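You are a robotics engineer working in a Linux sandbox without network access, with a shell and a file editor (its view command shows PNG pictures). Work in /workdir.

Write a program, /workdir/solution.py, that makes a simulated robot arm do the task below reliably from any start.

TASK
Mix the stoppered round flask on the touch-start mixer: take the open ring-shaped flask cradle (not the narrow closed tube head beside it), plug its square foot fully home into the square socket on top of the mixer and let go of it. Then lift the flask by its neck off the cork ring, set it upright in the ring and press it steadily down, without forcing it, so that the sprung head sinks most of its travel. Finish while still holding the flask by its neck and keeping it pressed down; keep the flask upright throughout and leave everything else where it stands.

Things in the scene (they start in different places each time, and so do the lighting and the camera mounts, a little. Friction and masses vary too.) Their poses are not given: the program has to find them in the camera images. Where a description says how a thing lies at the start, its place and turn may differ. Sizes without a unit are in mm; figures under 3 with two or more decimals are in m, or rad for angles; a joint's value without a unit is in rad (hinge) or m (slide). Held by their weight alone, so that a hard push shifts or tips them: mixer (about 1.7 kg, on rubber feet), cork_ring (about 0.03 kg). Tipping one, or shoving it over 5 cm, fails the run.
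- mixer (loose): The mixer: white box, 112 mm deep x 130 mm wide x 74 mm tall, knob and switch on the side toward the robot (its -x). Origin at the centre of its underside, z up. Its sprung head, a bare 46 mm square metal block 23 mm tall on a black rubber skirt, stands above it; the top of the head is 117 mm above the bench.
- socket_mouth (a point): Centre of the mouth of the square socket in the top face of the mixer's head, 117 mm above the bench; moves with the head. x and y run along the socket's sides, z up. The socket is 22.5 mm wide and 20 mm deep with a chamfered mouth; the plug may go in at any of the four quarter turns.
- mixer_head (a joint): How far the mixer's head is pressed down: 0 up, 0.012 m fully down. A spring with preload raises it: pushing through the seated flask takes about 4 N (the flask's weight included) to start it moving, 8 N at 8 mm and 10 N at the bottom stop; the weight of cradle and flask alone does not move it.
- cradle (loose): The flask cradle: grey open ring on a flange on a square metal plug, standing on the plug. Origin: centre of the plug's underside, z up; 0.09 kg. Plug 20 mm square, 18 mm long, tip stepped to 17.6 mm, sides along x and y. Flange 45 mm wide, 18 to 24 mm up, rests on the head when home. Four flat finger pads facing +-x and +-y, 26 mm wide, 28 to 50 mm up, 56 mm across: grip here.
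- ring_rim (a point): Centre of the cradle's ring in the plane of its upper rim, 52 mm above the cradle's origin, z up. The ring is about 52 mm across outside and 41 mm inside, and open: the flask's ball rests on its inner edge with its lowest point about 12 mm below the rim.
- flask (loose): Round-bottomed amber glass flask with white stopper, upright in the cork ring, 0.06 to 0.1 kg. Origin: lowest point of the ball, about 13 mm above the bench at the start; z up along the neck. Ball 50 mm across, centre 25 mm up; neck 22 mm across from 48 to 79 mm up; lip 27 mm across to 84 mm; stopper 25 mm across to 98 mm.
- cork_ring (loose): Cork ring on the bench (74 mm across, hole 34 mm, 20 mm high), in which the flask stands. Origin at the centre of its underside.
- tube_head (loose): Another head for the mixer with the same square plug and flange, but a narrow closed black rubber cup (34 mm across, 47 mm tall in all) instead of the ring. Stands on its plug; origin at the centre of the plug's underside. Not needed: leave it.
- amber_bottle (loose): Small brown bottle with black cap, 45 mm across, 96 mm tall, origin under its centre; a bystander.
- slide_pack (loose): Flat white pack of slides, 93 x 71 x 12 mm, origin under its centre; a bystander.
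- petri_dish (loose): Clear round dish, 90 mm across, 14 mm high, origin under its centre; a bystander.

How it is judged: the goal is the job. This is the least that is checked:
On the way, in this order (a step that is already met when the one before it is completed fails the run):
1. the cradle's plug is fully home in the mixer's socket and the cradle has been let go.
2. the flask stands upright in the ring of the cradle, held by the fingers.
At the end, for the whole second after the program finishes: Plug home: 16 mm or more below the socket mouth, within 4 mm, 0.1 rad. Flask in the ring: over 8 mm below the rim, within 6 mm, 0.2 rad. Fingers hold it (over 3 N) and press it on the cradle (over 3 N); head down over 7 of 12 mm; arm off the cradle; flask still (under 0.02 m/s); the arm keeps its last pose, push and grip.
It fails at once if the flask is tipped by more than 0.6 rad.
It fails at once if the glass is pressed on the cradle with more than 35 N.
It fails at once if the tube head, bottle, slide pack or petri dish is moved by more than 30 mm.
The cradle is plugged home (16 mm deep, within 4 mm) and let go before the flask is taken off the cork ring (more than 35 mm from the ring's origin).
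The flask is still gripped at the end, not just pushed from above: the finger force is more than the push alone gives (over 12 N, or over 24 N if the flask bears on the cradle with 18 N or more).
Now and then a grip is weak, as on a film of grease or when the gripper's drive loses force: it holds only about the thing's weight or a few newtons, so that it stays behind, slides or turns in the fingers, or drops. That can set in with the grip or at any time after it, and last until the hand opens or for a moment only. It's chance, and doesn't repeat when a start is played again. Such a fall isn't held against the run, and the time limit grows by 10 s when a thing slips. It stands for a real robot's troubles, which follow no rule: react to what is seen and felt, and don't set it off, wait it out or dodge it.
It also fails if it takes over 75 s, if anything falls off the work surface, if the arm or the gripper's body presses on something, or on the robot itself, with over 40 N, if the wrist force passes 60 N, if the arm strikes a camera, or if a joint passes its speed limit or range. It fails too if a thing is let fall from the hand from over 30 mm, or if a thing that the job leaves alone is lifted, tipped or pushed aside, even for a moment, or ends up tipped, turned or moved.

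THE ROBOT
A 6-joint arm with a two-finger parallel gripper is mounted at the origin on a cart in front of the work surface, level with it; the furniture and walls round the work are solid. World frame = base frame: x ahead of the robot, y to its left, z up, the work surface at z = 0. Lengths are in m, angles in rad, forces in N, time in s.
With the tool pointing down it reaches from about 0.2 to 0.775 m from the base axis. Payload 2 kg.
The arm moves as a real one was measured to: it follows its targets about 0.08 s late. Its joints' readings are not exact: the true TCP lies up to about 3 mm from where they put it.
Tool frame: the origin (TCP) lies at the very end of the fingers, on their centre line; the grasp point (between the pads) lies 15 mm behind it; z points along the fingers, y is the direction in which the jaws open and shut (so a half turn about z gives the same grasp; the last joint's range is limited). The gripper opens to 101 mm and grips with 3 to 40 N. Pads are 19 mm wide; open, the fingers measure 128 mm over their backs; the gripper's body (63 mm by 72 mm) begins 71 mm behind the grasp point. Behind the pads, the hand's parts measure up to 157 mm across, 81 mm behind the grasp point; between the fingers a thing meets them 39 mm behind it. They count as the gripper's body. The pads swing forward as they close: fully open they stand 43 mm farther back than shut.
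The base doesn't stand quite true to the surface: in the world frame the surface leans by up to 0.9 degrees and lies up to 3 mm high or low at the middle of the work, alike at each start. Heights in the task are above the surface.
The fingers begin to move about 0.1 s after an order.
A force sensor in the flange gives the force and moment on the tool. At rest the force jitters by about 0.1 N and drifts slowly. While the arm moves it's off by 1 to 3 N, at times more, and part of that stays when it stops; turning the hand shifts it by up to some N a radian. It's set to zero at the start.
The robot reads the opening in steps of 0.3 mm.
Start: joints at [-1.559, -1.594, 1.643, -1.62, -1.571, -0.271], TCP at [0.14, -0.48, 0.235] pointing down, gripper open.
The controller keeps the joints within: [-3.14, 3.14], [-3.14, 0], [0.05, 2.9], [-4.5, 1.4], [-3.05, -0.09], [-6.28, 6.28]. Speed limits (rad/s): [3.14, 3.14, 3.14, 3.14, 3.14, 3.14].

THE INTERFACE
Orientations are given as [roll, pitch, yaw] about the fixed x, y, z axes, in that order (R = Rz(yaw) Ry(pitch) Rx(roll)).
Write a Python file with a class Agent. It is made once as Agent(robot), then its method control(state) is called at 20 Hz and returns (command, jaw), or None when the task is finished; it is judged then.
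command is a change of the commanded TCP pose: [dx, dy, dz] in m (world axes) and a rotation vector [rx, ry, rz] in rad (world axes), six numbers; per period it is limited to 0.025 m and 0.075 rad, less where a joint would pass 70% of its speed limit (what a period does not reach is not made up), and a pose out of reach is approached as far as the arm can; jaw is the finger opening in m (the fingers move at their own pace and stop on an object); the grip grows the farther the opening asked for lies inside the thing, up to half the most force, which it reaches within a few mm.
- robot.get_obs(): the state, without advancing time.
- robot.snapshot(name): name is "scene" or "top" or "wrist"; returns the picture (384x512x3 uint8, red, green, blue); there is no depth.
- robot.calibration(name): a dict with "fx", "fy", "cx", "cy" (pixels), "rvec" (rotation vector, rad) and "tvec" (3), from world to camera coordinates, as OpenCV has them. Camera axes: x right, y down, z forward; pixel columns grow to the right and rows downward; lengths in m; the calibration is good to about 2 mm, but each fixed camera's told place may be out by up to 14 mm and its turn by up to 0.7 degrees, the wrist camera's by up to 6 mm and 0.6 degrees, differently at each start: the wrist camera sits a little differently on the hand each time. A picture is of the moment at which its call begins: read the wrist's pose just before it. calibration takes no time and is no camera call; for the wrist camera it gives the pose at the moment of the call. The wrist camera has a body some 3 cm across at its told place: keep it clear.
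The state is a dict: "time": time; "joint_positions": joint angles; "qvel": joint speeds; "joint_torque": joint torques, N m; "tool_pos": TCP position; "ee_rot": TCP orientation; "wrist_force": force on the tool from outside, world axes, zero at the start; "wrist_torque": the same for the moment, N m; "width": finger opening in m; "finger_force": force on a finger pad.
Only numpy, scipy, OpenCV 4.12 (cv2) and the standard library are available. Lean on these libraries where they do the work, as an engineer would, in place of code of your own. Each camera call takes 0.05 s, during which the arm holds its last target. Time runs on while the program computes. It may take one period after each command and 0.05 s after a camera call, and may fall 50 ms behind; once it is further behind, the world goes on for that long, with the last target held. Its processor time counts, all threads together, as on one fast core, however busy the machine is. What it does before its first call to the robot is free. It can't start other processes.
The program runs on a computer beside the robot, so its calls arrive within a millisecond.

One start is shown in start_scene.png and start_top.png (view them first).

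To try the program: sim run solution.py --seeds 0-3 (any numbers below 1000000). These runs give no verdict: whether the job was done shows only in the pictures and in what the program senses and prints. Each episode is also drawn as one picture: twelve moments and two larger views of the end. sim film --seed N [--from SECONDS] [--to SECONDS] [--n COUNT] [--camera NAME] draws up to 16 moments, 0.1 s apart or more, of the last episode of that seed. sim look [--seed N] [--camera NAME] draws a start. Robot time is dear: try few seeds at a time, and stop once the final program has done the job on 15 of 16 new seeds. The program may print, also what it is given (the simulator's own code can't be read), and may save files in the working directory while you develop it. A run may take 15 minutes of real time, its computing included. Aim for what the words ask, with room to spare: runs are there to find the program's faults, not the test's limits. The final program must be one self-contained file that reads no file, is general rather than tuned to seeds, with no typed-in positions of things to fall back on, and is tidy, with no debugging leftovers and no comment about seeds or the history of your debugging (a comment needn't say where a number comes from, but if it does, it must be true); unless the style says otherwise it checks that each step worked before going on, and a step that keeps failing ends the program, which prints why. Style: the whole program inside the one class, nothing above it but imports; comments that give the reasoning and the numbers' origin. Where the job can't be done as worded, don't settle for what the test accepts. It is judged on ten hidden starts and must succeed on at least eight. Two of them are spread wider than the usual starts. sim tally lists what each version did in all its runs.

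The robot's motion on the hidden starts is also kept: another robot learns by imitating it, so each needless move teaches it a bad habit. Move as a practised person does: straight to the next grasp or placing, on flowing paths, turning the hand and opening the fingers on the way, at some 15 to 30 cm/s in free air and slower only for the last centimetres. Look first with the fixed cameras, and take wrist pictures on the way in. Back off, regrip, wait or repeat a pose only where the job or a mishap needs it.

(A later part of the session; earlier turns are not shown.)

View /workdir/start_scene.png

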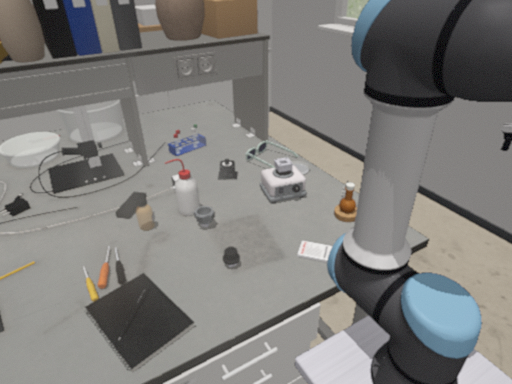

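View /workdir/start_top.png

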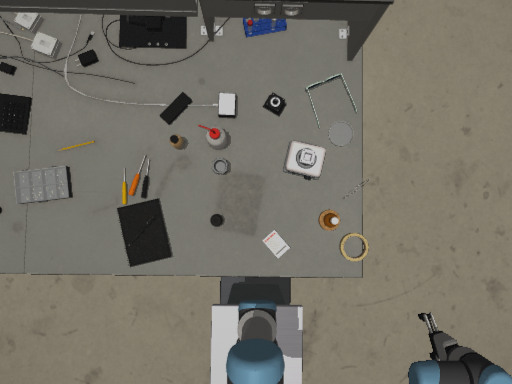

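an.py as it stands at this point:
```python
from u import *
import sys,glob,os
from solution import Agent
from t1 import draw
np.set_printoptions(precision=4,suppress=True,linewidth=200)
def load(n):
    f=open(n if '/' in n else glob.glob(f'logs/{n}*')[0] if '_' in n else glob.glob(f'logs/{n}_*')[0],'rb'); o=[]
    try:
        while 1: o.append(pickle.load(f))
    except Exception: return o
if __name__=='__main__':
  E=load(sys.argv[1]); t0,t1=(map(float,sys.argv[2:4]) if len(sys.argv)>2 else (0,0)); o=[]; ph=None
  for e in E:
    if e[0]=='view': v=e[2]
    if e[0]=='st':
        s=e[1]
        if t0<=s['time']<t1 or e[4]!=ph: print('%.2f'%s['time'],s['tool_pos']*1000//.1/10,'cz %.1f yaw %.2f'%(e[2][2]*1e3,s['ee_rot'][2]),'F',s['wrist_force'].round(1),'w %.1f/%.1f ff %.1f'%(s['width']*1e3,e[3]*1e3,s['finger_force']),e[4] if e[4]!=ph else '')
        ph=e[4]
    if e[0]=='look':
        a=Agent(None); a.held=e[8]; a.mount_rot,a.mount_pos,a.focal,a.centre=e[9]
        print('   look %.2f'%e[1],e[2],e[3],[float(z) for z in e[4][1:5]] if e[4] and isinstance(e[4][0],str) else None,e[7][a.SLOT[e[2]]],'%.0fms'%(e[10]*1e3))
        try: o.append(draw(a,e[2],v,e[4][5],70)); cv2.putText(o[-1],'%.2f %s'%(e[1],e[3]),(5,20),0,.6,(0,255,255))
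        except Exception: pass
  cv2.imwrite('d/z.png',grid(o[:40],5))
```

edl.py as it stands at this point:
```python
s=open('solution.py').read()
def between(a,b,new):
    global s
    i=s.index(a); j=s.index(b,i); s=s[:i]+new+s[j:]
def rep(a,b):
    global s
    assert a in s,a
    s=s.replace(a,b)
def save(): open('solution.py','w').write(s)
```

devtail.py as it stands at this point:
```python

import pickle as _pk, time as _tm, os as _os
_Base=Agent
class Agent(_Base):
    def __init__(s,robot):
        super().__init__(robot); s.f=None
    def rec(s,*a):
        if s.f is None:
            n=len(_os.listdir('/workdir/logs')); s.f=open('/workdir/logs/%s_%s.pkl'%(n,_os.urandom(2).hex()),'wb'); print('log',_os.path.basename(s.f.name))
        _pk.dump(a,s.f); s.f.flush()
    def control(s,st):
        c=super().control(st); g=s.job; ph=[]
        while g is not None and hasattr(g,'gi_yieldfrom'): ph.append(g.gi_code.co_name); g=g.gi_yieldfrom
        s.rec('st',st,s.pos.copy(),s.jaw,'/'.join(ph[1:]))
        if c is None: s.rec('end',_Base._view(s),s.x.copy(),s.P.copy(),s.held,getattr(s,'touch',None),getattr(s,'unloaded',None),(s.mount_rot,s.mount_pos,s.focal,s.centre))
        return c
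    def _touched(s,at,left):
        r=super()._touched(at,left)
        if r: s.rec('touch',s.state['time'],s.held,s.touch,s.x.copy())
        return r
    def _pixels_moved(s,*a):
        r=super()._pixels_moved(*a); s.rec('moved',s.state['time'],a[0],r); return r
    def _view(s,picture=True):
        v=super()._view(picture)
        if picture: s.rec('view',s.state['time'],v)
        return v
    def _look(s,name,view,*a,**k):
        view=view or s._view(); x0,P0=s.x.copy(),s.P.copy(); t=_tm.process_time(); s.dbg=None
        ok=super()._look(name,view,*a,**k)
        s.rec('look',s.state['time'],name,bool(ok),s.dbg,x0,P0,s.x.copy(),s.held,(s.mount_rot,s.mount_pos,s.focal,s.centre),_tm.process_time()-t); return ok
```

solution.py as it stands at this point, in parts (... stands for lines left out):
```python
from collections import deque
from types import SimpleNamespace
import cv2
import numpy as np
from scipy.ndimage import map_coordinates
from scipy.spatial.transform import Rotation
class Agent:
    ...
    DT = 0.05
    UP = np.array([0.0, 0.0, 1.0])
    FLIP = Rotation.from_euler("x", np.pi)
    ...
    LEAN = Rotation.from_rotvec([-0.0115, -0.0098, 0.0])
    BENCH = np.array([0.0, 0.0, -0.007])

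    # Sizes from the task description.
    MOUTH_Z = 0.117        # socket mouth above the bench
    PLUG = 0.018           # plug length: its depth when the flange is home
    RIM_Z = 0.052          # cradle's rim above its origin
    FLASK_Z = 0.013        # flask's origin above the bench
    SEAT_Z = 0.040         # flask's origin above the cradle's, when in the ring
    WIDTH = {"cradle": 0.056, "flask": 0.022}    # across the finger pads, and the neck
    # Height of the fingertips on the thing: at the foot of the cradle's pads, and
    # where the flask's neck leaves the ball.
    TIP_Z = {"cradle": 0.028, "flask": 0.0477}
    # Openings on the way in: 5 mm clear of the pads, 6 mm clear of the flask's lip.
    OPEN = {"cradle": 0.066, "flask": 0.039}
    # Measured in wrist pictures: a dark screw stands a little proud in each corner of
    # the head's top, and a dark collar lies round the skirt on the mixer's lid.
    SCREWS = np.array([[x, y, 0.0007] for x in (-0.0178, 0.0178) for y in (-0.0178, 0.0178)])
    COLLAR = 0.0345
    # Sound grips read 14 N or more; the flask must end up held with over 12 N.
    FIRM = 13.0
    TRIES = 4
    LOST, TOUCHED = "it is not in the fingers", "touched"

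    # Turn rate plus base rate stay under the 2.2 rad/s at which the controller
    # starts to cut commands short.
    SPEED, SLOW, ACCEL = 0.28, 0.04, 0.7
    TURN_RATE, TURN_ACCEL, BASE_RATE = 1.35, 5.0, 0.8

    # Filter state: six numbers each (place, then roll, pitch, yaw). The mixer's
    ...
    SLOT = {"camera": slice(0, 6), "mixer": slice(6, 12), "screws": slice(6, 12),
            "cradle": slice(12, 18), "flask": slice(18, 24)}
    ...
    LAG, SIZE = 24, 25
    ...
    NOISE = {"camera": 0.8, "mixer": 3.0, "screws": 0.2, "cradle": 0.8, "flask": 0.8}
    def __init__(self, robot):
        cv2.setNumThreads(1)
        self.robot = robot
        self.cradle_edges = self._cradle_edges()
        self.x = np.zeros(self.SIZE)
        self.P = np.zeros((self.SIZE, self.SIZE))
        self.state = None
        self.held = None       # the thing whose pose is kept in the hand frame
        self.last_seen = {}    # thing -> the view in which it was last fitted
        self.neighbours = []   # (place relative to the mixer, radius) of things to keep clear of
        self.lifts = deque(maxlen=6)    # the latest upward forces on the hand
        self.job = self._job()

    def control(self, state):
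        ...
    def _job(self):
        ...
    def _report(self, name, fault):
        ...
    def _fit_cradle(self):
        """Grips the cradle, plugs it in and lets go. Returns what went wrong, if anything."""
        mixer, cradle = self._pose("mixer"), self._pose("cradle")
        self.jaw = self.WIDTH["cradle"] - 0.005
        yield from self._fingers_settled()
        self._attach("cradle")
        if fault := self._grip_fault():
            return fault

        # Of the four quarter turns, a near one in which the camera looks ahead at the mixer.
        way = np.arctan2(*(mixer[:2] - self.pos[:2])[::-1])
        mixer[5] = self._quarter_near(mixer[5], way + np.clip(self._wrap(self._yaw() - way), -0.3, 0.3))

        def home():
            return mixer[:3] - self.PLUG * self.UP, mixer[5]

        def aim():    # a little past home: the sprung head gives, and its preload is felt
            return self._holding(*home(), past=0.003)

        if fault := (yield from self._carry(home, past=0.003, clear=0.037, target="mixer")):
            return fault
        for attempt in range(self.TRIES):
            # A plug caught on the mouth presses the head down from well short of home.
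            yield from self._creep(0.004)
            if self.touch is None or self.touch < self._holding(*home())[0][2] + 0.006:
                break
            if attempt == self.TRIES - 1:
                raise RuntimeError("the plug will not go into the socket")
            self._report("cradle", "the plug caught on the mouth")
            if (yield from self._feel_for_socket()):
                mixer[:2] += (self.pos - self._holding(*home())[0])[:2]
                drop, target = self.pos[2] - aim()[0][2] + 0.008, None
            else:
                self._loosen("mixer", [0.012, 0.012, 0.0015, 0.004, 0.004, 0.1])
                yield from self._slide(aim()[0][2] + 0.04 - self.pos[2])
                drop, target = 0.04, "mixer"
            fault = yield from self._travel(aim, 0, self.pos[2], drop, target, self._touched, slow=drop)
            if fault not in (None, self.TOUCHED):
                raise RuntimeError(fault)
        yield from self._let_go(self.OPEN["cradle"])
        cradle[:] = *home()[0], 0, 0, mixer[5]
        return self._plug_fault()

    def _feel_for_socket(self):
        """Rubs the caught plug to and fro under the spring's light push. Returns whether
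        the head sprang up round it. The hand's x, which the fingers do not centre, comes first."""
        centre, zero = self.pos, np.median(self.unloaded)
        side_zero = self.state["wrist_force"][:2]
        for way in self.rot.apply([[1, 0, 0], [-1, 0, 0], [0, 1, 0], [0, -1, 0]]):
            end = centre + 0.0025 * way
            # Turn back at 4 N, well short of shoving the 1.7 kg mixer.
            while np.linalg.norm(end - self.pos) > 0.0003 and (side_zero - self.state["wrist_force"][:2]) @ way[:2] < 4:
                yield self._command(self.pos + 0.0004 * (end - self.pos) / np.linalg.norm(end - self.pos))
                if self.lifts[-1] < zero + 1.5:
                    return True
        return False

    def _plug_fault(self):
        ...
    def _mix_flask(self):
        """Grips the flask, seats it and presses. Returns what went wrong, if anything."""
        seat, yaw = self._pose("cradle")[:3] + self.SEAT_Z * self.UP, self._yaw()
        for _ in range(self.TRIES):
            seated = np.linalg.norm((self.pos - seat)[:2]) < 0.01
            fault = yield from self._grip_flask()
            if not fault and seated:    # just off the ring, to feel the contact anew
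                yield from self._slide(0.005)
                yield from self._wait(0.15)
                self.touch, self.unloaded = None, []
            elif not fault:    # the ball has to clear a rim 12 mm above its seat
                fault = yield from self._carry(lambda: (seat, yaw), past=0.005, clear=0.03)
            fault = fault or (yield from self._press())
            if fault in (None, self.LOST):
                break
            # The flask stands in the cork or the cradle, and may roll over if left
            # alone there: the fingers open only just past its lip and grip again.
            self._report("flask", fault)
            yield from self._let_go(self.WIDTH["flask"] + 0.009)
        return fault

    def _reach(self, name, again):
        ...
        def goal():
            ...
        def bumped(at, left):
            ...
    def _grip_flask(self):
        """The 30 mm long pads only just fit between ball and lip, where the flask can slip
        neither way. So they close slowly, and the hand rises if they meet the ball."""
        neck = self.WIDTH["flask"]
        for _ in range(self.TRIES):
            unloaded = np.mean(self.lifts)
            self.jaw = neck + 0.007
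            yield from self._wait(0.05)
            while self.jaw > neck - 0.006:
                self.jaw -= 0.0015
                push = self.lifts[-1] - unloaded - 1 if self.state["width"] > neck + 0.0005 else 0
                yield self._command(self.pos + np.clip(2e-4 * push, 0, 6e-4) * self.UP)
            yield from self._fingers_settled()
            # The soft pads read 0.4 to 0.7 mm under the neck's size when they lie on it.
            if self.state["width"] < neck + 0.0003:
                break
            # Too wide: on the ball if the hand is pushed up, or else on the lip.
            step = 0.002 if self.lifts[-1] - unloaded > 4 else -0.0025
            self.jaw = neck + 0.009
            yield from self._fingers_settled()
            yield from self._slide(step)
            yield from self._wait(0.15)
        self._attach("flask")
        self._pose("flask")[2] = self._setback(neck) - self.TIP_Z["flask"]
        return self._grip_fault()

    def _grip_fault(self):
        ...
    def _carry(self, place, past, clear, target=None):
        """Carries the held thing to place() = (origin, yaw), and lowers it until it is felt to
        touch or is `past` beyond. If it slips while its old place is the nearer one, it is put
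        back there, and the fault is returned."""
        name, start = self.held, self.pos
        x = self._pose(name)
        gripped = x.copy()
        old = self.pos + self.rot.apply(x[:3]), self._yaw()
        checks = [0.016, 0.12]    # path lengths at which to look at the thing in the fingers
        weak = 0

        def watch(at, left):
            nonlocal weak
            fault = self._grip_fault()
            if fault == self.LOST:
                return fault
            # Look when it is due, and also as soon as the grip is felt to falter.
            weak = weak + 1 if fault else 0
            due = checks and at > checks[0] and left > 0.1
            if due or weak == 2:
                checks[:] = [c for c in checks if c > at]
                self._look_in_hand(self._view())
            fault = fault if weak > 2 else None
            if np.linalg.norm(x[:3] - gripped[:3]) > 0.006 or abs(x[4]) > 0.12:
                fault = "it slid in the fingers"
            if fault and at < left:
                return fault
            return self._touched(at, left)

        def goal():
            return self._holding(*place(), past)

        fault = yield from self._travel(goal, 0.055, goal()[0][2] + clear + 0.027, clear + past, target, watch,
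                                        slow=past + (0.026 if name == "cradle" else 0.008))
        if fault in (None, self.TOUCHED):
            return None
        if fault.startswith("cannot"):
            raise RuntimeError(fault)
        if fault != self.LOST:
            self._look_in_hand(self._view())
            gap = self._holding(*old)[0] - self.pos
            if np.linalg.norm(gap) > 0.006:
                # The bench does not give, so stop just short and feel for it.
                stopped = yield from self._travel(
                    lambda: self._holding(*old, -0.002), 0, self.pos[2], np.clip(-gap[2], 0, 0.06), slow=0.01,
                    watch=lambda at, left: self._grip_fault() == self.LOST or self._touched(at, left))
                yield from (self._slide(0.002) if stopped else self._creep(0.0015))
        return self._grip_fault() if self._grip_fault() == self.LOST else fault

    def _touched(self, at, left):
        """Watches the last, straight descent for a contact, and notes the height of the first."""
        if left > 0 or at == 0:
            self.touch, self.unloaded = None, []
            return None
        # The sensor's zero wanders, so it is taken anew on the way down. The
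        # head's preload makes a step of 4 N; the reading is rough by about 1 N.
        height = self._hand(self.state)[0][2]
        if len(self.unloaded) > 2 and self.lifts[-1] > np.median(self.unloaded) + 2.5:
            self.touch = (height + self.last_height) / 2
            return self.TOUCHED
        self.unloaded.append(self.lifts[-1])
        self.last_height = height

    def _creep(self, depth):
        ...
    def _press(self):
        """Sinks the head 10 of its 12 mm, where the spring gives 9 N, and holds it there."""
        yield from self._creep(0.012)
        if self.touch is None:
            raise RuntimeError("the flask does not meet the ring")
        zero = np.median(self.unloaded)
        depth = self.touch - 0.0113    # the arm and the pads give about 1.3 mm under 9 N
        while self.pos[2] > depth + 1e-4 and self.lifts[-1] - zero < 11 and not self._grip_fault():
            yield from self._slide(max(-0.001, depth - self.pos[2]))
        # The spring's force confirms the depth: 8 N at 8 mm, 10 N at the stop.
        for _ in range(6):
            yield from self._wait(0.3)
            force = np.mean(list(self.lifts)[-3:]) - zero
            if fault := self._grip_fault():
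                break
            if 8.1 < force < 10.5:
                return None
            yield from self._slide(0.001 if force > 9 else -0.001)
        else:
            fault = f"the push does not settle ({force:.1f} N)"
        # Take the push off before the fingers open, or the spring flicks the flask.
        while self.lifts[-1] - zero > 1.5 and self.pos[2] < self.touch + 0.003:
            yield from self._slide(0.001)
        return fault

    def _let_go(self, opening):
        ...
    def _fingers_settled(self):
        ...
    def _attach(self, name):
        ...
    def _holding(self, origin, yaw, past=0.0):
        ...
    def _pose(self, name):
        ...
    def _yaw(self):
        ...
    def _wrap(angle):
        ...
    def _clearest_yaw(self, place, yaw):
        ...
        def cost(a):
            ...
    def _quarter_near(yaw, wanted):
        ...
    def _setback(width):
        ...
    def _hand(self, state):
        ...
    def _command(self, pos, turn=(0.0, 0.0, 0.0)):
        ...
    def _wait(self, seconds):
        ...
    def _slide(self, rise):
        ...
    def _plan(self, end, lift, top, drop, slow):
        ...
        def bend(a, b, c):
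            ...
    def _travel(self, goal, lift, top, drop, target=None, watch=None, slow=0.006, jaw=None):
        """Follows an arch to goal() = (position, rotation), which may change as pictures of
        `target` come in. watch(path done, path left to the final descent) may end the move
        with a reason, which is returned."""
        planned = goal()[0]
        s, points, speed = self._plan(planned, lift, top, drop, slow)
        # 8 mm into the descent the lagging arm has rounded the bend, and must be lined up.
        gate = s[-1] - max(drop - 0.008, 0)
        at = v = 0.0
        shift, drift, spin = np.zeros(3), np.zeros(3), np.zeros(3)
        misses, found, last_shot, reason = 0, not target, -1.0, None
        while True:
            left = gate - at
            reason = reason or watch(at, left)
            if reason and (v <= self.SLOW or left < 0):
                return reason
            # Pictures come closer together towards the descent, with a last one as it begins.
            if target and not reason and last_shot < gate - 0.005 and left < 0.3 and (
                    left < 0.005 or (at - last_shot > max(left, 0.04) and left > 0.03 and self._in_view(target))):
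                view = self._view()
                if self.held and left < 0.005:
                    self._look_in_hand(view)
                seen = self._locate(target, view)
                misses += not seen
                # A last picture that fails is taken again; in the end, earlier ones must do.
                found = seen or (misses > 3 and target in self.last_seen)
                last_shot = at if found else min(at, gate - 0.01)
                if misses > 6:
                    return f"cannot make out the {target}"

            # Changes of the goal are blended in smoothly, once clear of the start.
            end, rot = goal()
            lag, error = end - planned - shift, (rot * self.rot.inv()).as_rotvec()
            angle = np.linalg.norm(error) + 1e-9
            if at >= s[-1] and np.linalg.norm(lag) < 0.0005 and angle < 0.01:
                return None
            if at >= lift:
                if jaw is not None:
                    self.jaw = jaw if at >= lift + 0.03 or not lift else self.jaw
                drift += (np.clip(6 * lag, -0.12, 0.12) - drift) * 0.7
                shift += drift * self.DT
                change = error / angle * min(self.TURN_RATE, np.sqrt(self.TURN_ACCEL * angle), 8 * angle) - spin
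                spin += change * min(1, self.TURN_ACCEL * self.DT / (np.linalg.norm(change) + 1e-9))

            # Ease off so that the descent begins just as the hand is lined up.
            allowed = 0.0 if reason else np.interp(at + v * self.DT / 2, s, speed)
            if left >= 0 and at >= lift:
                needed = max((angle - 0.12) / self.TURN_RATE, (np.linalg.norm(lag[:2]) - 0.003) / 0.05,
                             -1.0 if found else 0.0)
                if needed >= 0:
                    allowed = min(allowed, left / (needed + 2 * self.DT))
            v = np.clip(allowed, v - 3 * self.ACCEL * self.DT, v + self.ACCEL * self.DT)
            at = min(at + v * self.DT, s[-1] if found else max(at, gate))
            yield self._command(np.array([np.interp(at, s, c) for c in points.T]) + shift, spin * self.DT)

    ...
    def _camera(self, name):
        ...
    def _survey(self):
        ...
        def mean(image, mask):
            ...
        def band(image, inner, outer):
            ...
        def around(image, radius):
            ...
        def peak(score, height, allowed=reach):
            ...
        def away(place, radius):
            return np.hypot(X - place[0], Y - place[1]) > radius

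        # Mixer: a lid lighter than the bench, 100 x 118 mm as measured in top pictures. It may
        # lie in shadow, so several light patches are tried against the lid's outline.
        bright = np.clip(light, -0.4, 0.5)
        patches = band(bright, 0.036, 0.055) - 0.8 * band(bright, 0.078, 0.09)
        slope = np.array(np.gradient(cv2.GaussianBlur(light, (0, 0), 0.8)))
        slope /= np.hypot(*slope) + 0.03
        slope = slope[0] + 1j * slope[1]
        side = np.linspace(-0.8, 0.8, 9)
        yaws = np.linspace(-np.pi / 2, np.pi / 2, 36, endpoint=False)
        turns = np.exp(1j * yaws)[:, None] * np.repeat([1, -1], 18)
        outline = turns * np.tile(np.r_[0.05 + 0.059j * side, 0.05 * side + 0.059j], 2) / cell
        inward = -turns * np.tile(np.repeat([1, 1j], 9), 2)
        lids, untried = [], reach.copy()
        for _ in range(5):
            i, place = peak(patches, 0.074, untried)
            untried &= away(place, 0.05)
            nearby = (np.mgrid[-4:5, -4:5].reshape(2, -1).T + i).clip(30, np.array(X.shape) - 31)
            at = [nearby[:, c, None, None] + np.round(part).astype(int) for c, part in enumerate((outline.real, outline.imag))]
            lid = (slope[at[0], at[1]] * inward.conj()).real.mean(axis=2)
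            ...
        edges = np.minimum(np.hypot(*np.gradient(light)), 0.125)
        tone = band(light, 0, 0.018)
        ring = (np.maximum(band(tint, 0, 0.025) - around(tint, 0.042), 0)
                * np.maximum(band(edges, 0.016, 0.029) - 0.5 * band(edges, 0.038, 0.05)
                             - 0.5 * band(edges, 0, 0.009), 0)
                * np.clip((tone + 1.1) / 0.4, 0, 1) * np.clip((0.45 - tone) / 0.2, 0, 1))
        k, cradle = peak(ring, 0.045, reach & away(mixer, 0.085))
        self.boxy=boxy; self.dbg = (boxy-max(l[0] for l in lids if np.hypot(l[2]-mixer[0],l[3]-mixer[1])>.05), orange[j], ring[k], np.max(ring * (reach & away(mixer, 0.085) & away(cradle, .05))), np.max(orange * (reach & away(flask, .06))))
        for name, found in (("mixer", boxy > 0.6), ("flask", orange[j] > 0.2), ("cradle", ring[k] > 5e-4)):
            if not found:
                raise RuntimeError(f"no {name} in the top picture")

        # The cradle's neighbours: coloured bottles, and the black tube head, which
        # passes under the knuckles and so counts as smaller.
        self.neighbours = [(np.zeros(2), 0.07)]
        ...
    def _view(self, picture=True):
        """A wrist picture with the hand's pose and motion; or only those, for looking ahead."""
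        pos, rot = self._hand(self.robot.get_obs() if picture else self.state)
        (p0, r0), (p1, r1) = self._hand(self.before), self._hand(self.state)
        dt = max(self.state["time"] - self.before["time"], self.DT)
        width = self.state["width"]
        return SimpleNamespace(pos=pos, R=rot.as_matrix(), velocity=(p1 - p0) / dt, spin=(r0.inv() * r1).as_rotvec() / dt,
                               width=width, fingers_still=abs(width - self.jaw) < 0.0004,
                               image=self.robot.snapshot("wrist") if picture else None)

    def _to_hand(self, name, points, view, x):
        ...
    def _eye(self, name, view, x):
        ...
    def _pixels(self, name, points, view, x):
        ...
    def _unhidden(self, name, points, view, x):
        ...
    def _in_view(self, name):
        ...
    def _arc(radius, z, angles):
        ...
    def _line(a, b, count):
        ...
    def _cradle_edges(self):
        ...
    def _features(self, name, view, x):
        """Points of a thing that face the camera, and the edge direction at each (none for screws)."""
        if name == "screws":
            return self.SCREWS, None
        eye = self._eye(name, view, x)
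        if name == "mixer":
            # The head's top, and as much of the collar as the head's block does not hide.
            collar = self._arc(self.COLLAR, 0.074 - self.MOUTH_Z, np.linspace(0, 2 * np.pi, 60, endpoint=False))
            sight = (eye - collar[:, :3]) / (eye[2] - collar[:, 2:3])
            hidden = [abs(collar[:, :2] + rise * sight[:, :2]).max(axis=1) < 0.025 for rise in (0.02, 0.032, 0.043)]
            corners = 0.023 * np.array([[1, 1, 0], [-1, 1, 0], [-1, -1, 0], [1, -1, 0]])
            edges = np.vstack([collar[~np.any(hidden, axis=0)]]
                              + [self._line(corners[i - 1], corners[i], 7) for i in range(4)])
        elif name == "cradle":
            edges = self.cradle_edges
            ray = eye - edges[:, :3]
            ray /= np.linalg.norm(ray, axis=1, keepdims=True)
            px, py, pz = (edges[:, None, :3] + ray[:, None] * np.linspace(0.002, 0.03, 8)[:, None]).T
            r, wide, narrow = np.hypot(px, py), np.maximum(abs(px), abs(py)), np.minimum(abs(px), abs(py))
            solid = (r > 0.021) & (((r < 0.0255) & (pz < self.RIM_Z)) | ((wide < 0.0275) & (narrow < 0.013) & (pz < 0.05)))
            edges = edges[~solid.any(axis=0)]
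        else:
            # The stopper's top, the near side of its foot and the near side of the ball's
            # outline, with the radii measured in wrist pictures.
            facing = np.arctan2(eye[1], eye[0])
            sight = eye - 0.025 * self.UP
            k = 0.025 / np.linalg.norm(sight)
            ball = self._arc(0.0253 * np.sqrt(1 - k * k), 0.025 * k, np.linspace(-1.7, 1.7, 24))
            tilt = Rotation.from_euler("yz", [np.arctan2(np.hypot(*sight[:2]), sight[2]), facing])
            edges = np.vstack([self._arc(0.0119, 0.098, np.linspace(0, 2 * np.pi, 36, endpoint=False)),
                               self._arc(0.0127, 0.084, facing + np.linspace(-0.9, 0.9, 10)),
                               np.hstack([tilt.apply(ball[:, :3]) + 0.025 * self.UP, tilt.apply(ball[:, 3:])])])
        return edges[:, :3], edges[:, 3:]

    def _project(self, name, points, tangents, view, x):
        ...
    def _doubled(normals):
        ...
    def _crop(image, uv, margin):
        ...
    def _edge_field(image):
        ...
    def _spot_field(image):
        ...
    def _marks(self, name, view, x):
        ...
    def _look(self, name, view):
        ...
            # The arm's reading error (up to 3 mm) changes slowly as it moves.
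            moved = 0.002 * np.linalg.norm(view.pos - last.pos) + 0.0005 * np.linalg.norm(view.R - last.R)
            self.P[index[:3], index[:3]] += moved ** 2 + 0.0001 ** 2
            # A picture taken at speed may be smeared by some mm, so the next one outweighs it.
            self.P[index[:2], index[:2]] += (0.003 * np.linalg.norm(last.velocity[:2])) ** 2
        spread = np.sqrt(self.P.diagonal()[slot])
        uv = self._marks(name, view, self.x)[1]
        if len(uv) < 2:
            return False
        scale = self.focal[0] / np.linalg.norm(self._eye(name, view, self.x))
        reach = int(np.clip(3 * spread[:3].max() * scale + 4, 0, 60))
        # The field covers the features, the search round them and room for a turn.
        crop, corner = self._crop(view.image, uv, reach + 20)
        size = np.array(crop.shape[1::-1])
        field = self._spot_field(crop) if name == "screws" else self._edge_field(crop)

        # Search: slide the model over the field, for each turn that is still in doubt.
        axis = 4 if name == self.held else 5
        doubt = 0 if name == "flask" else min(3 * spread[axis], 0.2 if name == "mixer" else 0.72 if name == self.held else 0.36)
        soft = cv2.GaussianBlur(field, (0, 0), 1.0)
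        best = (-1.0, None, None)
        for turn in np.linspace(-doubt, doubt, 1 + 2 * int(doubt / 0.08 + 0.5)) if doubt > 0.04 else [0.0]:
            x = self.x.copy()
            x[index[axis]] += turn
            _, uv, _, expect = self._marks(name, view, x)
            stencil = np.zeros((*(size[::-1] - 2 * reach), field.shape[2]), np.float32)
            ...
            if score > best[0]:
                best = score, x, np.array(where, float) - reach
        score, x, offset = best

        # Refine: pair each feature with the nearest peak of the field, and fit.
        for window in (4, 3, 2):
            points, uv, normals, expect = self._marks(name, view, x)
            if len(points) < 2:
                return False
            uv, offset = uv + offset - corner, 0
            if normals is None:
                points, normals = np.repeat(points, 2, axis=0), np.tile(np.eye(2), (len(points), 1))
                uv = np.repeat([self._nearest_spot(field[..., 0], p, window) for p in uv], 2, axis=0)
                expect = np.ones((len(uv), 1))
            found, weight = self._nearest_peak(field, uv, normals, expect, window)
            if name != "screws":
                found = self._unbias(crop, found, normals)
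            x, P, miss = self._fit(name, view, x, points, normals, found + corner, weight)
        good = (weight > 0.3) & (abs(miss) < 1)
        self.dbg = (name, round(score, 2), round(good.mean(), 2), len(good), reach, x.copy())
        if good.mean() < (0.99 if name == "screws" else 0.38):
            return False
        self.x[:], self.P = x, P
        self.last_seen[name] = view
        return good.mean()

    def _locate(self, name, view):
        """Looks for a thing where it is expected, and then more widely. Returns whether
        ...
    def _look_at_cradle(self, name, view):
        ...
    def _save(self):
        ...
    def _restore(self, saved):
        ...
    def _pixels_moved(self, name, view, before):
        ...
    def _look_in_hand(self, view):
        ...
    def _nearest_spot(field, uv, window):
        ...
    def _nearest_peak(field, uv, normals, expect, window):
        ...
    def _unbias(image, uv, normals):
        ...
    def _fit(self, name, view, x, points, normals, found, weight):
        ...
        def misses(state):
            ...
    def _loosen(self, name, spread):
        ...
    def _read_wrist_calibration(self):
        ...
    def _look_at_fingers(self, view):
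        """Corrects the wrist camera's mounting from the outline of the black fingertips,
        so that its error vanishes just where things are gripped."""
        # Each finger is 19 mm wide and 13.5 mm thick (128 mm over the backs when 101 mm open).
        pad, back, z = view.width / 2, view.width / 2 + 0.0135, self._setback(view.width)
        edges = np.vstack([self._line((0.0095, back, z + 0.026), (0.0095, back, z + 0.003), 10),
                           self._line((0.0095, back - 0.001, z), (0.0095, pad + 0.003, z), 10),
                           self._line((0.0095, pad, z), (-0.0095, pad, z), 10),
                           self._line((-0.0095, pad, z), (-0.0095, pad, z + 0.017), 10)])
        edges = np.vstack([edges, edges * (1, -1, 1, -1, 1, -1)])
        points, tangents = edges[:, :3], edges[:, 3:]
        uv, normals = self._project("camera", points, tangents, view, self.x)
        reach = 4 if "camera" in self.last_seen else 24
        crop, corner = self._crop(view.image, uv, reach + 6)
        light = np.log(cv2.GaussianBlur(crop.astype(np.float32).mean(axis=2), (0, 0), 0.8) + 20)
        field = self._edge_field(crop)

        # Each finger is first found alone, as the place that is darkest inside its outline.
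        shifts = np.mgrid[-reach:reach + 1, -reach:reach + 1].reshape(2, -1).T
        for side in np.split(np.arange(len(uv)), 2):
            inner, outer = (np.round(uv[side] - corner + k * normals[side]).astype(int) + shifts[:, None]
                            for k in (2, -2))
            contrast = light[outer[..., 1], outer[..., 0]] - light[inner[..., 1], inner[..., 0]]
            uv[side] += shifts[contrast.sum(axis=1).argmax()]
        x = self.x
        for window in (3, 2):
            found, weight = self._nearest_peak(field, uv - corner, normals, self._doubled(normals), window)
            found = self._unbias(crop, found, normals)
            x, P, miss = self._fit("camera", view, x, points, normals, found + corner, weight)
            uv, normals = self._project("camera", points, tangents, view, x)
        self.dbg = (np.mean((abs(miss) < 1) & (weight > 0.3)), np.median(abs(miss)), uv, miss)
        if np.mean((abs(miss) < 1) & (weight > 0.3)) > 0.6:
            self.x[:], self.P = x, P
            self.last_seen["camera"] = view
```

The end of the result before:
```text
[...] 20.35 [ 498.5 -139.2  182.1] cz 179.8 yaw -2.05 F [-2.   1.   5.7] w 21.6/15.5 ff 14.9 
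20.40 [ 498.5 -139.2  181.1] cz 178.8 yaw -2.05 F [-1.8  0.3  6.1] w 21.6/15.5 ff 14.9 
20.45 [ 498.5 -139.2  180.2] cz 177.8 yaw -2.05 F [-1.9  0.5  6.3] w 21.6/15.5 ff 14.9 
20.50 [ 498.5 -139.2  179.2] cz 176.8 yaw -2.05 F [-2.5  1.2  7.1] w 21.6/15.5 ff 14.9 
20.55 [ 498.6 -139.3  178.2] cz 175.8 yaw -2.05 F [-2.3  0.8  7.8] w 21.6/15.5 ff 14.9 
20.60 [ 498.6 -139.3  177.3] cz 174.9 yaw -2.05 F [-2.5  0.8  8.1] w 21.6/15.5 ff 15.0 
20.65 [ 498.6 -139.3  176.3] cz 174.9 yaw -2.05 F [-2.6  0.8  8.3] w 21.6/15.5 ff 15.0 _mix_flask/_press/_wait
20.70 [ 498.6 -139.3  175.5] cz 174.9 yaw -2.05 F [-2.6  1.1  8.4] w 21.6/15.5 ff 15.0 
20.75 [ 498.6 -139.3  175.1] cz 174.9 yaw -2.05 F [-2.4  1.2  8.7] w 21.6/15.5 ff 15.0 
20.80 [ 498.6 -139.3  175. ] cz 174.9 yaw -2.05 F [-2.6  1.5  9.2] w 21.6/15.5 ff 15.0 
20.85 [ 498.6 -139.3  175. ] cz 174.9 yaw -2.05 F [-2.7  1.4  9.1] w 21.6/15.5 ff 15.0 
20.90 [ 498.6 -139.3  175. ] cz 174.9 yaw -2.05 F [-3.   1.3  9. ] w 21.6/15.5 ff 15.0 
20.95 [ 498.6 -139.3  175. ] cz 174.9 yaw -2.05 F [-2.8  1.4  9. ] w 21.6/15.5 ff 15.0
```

```bash
cd /workdir && cat > gs.py <<'E'
from an import *
for f in sorted(glob.glob('logs/*.pkl'),key=lambda f:int(f[5:].split('_')[0])):
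    if int(f[5:].split('_')[0])<int(sys.argv[1]): continue
    E=load(f); S=[e for e in E if e[0]=='st']
    g=[]
    for e in S:
        if '_grip_flask' in e[4]: g.append(e)
        elif g: break
    if g: print(f,'%.2fs rise %.1f w %.1f ff %.1f peakF %.1f lastF %.1f'%(len(g)*.05,1e3*(g[-1][2][2]-g[0][2][2]),g[-1][1]['width']*1e3,g[-1][1]['finger_force'],max(e[1]['wrist_force'][2] for e in g)-g[1][1]['wrist_force'][2],g[-1][1]['wrist_force'][2]-g[1][1]['wrist_force'][2]),'end w %.1f ff %.1f'%(S[-1][1]['width']*1e3,S[-1][1]['finger_force']), 'z0 %.1f'%(g[0][2][2]*1e3))
E
python3 gs.py 0
```

```text
logs/0_403322.pkl 3.45s rise -61.2 w 21.3 ff 14.2 peakF 6.6 lastF 0.5 end w 21.3 ff 15.4 z0 117.6
logs/1_403322.pkl 8.05s rise -59.3 w 21.6 ff 16.4 peakF 2.7 lastF 0.8 end w 21.6 ff 17.0 z0 117.4
logs/2_403322.pkl 0.65s rise 1.6 w 21.3 ff 15.7 peakF 6.1 lastF 1.4 end w 21.3 ff 17.3 z0 56.6
logs/3_403322.pkl 0.65s rise 0.4 w 21.3 ff 15.8 peakF 3.5 lastF 2.0 end w 21.3 ff 16.7 z0 59.4
logs/6_d4f7.pkl 0.65s rise 0.7 w 21.3 ff 15.5 peakF 3.4 lastF 0.6 end w 21.3 ff 16.5 z0 58.2
logs/7_327d.pkl 0.65s rise 0.1 w 21.6 ff 15.8 peakF 1.6 lastF 1.1 end w 21.6 ff 16.2 z0 59.0
logs/8_facf.pkl 0.70s rise 0.0 w 21.9 ff 5.8 peakF 1.8 lastF -0.5 end w 21.6 ff 15.6 z0 58.5
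logs/9_4220.pkl 0.65s rise 0.6 w 21.3 ff 15.9 peakF 2.6 lastF 0.8 end w 21.3 ff 16.6 z0 58.1
logs/10_514e.pkl 0.65s rise 0.0 w 21.3 ff 15.9 peakF 2.3 lastF 1.9 end w 21.3 ff 16.4 z0 59.1
logs/11_61a8.pkl 0.65s rise 0.1 w 21.6 ff 15.7 peakF 1.2 lastF 1.1 end w 21.6 ff 16.2 z0 57.8
logs/12_258b.pkl 0.65s rise 0.5 w 22.7 ff 15.2 peakF 1.7 lastF -0.3 end w 21.6 ff 15.0 z0 60.1
logs/13_f986.pkl 0.65s rise 0.0 w 21.3 ff 15.8 peakF 2.9 lastF 2.9 end w 21.3 ff 16.4 z0 58.7
logs/14_b322.pkl 0.65s rise 0.2 w 21.3 ff 15.8 peakF 2.8 lastF 1.4 end w 21.3 ff 16.5 z0 58.9
logs/15_02e3.pkl 0.65s rise 0.1 w 21.3 ff 15.6 peakF 2.8 lastF 1.9 end w 21.3 ff 16.2 z0 58.0
logs/16_12e3.pkl 0.65s rise 0.3 w 21.6 ff 15.4 peakF 1.1 lastF 0.2 end w 21.6 ff 15.8 z0 59.8
logs/17_e586.pkl 0.65s rise 1.6 w 21.3 ff 15.9 peakF 2.7 lastF 0.1 end w 21.3 ff 17.0 z0 56.6
logs/18_d3e8.pkl 0.65s rise 0.4 w 21.3 ff 15.8 peakF 3.2 lastF 2.0 end w 21.3 ff 16.6 z0 58.7
logs/19_c5ff.pkl 0.70s rise 1.2 w 21.6 ff 14.1 peakF 6.3 lastF 2.5 end w 21.3 ff 15.7 z0 56.7
logs/20_d45b.pkl 0.70s rise 0.0 w 21.6 ff 14.3 peakF 1.0 lastF 0.9 end w 21.6 ff 14.4 z0 59.8
logs/23_b02f.pkl 0.70s rise 1.2 w 21.3 ff 13.9 peakF 5.4 lastF 1.7 end w 21.3 ff 16.6 z0 56.6
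logs/24_1681.pkl 0.65s rise 0.4 w 21.3 ff 15.8 peakF 3.5 lastF 1.5 end w 21.3 ff 16.6 z0 57.8
logs/25_dd4a.pkl 0.65s rise 1.2 w 21.3 ff 16.4 peakF 3.0 lastF 0.4 end w 21.3 ff 17.4 z0 57.2
logs/26_8649.pkl 0.65s rise 0.4 w 21.3 ff 15.6 peakF 3.5 lastF 1.6 end w 21.3 ff 16.7 z0 57.9
logs/27_63ad.pkl 0.65s rise 0.6 w 21.3 ff 15.5 peakF 3.2 lastF 1.3 end w 21.3 ff 16.5 z0 58.0
logs/28_0077.pkl 0.65s rise 0.1 w 21.3 ff 15.7 peakF 2.3 lastF 2.0 end w 21.3 ff 16.3 z0 58.4
logs/29_1df7.pkl 0.70s rise 0.3 w 22.2 ff 14.5 peakF 3.3 lastF 2.1 end w 21.6 ff 15.0 z0 59.4
logs/30_9e29.pkl 0.65s rise 0.1 w 21.6 ff 15.4 peakF 2.1 lastF 1.8 end w 21.6 ff 15.6 z0 59.2
logs/31_afa8.pkl 0.70s rise 0.5 w 22.2 ff 4.3 peakF 3.3 lastF 1.4 end w 21.3 ff 16.2 z0 57.5
```

```bash
cd /workdir && cp solution.py sol_v9.py && cat > e1.py <<'E'
from edl import *
rep('''    # Height of the fingertips on the thing: at the foot of the cradle's pads, and
    # where the flask's neck leaves the ball.
    TIP_Z = {"cradle": 0.028, "flask": 0.0477}''','''    # Height of the fingertips on the thing: at the foot of the cradle's pads, and 1 mm
    # under the foot of the flask's neck, as the ball guides them up but the lip does not.
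    TIP_Z = {"cradle": 0.028, "flask": 0.0468}''')
rep('''    LOST, TOUCHED = "it is not in the fingers", "touched"
''','''    LOST, UNSEEN, TOUCHED = "it is not in the fingers", "it cannot be made out", "touched"
''')
rep('''        self.state = None
        self.held = None ''','''        self.state = self.before = None         # the latest state and the one before
        self.pos = self.rot = self.jaw = None   # what was last commanded
        self.mount_pos = self.mount_rot = self.focal = self.centre = None    # the wrist camera, as told
        self.held = None ''')
rep('''        self.job = self._job()
''','''        self.unloaded = []     # those forces during a descent, up to the contact
        self.touch = self.last_height = None    # the hand's height at that contact, and just before
        self.job = self._job()
''')
between('''        if fault := (yield from self._carry(home''','''    def _feel_for_socket''','''        fault = yield from self._carry(home, past=0.003, clear=0.037, target="mixer")
        fell_in = fault == self.LOST and np.allclose(cradle[:3], home()[0])
        if fault and not fell_in:
            return fault
        if not fell_in:
            yield from self._seat_plug(home)
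        yield from self._let_go(self.OPEN["cradle"])
        cradle[:] = *home()[0], 0, 0, mixer[5]
        return self._plug_fault()

    def _seat_plug(self, home):
        """Makes sure that the lowered plug has gone in, and finds the socket if it has not."""
        def aim():
            return self._holding(*home(), past=0.003)

        for attempt in range(self.TRIES):
            # A plug caught on the mouth presses the head down from well short of home.
            yield from self._creep(0.004)
            if self.touch is None or self.touch < self._holding(*home())[0][2] + 0.006:
                return
            if attempt == self.TRIES - 1:
                raise RuntimeError("the plug will not go into the socket")
            self._report("cradle", "the plug caught on the mouth")
            if (yield from self._feel_for_socket()):
                self._pose("mixer")[:2] += (self.pos - aim()[0])[:2]
                drop, target = self.pos[2] - aim()[0][2] + 0.008, None
            else:
                self._loosen("mixer", [0.012, 0.012, 0.0015, 0.004, 0.004, 0.1])
                yield from self._slide(aim()[0][2] + 0.04 - self.pos[2])
                drop, target = 0.04, "mixer"
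            if (yield from self._travel(aim, 0, self.pos[2], drop, target, self._touched, slow=drop)) == self.UNSEEN:
                raise RuntimeError("the mixer cannot be made out")

''')
rep('''        def aim():    # a little past home: the sprung head gives, and its preload is felt
            return self._holding(*home(), past=0.003)

''','''        # A little past home: the sprung head gives, and its preload is felt.
''')
rep('''            if fault in (None, self.LOST):
                break
''','''            if fault in (None, self.LOST):
                return fault
''')
rep('''            yield from self._let_go(self.WIDTH["flask"] + 0.009)
        return fault
''','''            yield from self._let_go(self.WIDTH["flask"] + 0.009)
        raise RuntimeError(f"gave up on the flask after {self.TRIES} grips: {fault}")
''')
between('''            # The soft pads read 0.4''','''        self._attach("flask")''','''            # The soft pads read 0.4 to 0.7 mm under the neck's size when they lie on it.
            # A grip that is weak reads wider too, but is not mended by moving it.
            excess = self.state["width"] - neck
            if excess < 0 or self.state["finger_force"] < self.FIRM / 2:
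                break
            # Too wide: on the ball if the hand is pushed up, or else more or less on the lip.
            step = 0.002 if self.lifts[-1] - unloaded > 4 else -min(0.001 + excess / 2, 0.003)
            self.jaw = neck + 0.009
            yield from self._fingers_settled()
            yield from self._slide(step)
''')
rep('''        self._pose("flask")[2] = self._setback(neck) - self.TIP_Z["flask"]''',
'''        self._pose("flask")[2] = self._setback(neck) - self.NECK_Z''')
rep('''    SEAT_Z = 0.040 ''','''    NECK_Z = 0.048         # foot of the neck above the flask's origin
    SEAT_Z = 0.040 ''')
between('''        if fault.startswith("cannot")''','''    def _touched''','''        if fault == self.UNSEEN:
            raise RuntimeError(f"the {target} cannot be made out")
        if fault != self.LOST:
            yield from self._put_back(old)
        if self._grip_fault() != self.LOST:
            return fault
        # It has dropped into the place it came from or was going to, or else onto the bench.
        under = self.pos + self.rot.apply(x[:3])
        near = [p for p in (place()[0], old[0]) if np.linalg.norm((p - under)[:2]) < 0.02]
        x[:] = *(near[0] if near else under * (1, 1, 0)), 0, 0, self._yaw()
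        self.held = None
        return self.LOST

    def _put_back(self, old):
        """Sets a slipping thing down at old = (origin, yaw). The bench does not give,
        so the hand stops just short and feels for it."""
        def watch(at, left):
            return self._grip_fault() == self.LOST or self._touched(at, left)

        self._look_in_hand(self._view())
        gap = self._holding(*old)[0] - self.pos
        if np.linalg.norm(gap) > 0.006:
            stopped = yield from self._travel(lambda: self._holding(*old, -0.002), 0, self.pos[2],
                                              np.clip(-gap[2], 0, 0.06), watch=watch, slow=0.01)
            yield from (self._slide(0.002) if stopped else self._creep(0.0015))

''')
rep('''        while self.lifts[-1] - zero > 1.5 and self.pos[2] < self.touch + 0.003:
            yield from self._slide(0.001)
''','''        yield from self._slide(self.touch - 0.0005 - self.pos[2])
''')
rep('''return f"cannot make out the {target}"''','''return self.UNSEEN''')
rep('''            at = [nearby[:, c, None, None] + np.round(part).astype(int) for c, part in enumerate((outline.real, outline.imag))]
            lid = (slope[at[0], at[1]] * inward.conj()).real.mean(axis=2)''','''            rows, columns = nearby.T[..., None, None] + np.round([outline.real, outline.imag]).astype(int)[:, None]
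            lid = (slope[rows, columns] * inward.conj()).real.mean(axis=2)''')
between('''        self.boxy=boxy''','''        for name, found in''','')
between('''        self.dbg = (name''','''        if good.mean() <''','')
between('''        self.dbg = (np.mean''','''        if np.mean((abs''','')
rep('''        if len(uv) < 2:
            return False''','''        if len(uv) < 2:
            return 0.0''')
rep('''            if len(points) < 2:
                return False''','''            if len(points) < 2:
                return 0.0''')
rep('''else 0.38):
            return False''','''else 0.38):
            return 0.0''')
rep('''        doubt = 0 if name == "flask" else min(3 * spread[axis], 0.2 if name == "mixer" else 0.72 if name == self.held else 0.36)
''','''        most = 0 if name == "flask" else 0.72 if name == self.held else 0.2 if name == "mixer" else 0.36
        doubt = min(3 * spread[axis], most)
''')
rep('''        return SimpleNamespace(pos=pos, R=rot.as_matrix(), velocity=(p1 - p0) / dt, spin=(r0.inv() * r1).as_rotvec() / dt,
                               width=width, fingers_still''','''        return SimpleNamespace(pos=pos, R=rot.as_matrix(),
                               velocity=(p1 - p0) / dt, spin=(r0.inv() * r1).as_rotvec() / dt,
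                               width=width, fingers_still''')
rep('''            solid = (r > 0.021) & (((r < 0.0255) & (pz < self.RIM_Z)) | ((wide < 0.0275) & (narrow < 0.013) & (pz < 0.05)))
            edges = edges[~solid.any(axis=0)]''','''            in_ring, in_pad = (r < 0.0255) & (pz < self.RIM_Z), (wide < 0.0275) & (narrow < 0.013) & (pz < 0.05)
            edges = edges[~((r > 0.021) & (in_ring | in_pad)).any(axis=0)]''')
rep('''            edges = self.cradle_edges
''','''            # The edges whose line of sight does not pass through the ring's wall or a pad.
            edges = self.cradle_edges
''')
save()
E
python3 e1.py; awk 'length>120{print FILENAME": "FNR": "length}' solution.py
python3 - <<'E'
s=open('/workdir/devtail.py').read()
s=s.replace("""        ok=super()._look(name,view,*a,**k)
""","""        s.lastfit=s.x.copy(); ok=super()._look(name,view,*a,**k); s.dbg=(name,0,round(ok,2),0,0,s.lastfit)
""")
s+="""    def _fit(s,*a):
        r=super()._fit(*a); s.lastfit=r[0].copy(); return r
"""
open('/workdir/devtail.py','w').write(s)
E
sim --help | head -30; sed -n 118,175p solution.py
```

```text
usage: sim [-h] {run,look,film,tally} ...

positional arguments:
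  {run,look,film,tally}

options:
  -h, --help            show this help message and exit
    def _fit_cradle(self):
        """Grips the cradle, plugs it in and lets go. Returns what went wrong, if anything."""
        mixer, cradle = self._pose("mixer"), self._pose("cradle")
        self.jaw = self.WIDTH["cradle"] - 0.005
        yield from self._fingers_settled()
        self._attach("cradle")
        if fault := self._grip_fault():
            return fault

        # Of the four quarter turns, a near one in which the camera looks ahead at the mixer.
        way = np.arctan2(*(mixer[:2] - self.pos[:2])[::-1])
        mixer[5] = self._quarter_near(mixer[5], way + np.clip(self._wrap(self._yaw() - way), -0.3, 0.3))

        def home():
            return mixer[:3] - self.PLUG * self.UP, mixer[5]

        # A little past home: the sprung head gives, and its preload is felt.
        fault = yield from self._carry(home, past=0.003, clear=0.037, target="mixer")
        fell_in = fault == self.LOST and np.allclose(cradle[:3], home()[0])
        if fault and not fell_in:
            return fault
        if not fell_in:
            yield from self._seat_plug(home)
        yield from self._let_go(self.OPEN["cradle"])
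        cradle[:] = *home()[0], 0, 0, mixer[5]
        return self._plug_fault()

    def _seat_plug(self, home):
        """Makes sure that the lowered plug has gone in, and finds the socket if it has not."""
        def aim():
            return self._holding(*home(), past=0.003)

        for attempt in range(self.TRIES):
            # A plug caught on the mouth presses the head down from well short of home.
            yield from self._creep(0.004)
            if self.touch is None or self.touch < self._holding(*home())[0][2] + 0.006:
                return
            if attempt == self.TRIES - 1:
                raise RuntimeError("the plug will not go into the socket")
            self._report("cradle", "the plug caught on the mouth")
            if (yield from self._feel_for_socket()):
                self._pose("mixer")[:2] += (self.pos - aim()[0])[:2]
                drop, target = self.pos[2] - aim()[0][2] + 0.008, None
            else:
                self._loosen("mixer", [0.012, 0.012, 0.0015, 0.004, 0.004, 0.1])
                yield from self._slide(aim()[0][2] + 0.04 - self.pos[2])
                drop, target = 0.04, "mixer"
            if (yield from self._travel(aim, 0, self.pos[2], drop, target, self._touched, slow=drop)) == self.UNSEEN:
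                raise RuntimeError("the mixer cannot be made out")

    def _feel_for_socket(self):
        """Rubs the caught plug to and fro under the spring's light push. Returns whether
        the head sprang up round it. The hand's x, which the fingers do not centre, comes first."""
        centre, zero = self.pos, np.median(self.unloaded)
        side_zero = self.state["wrist_force"][:2]
        for way in self.rot.apply([[1, 0, 0], [-1, 0, 0], [0, 1, 0], [0, -1, 0]]):
            end = centre + 0.0025 * way
            # Turn back at 4 N, well short of shoving the 1.7 kg mixer.
```

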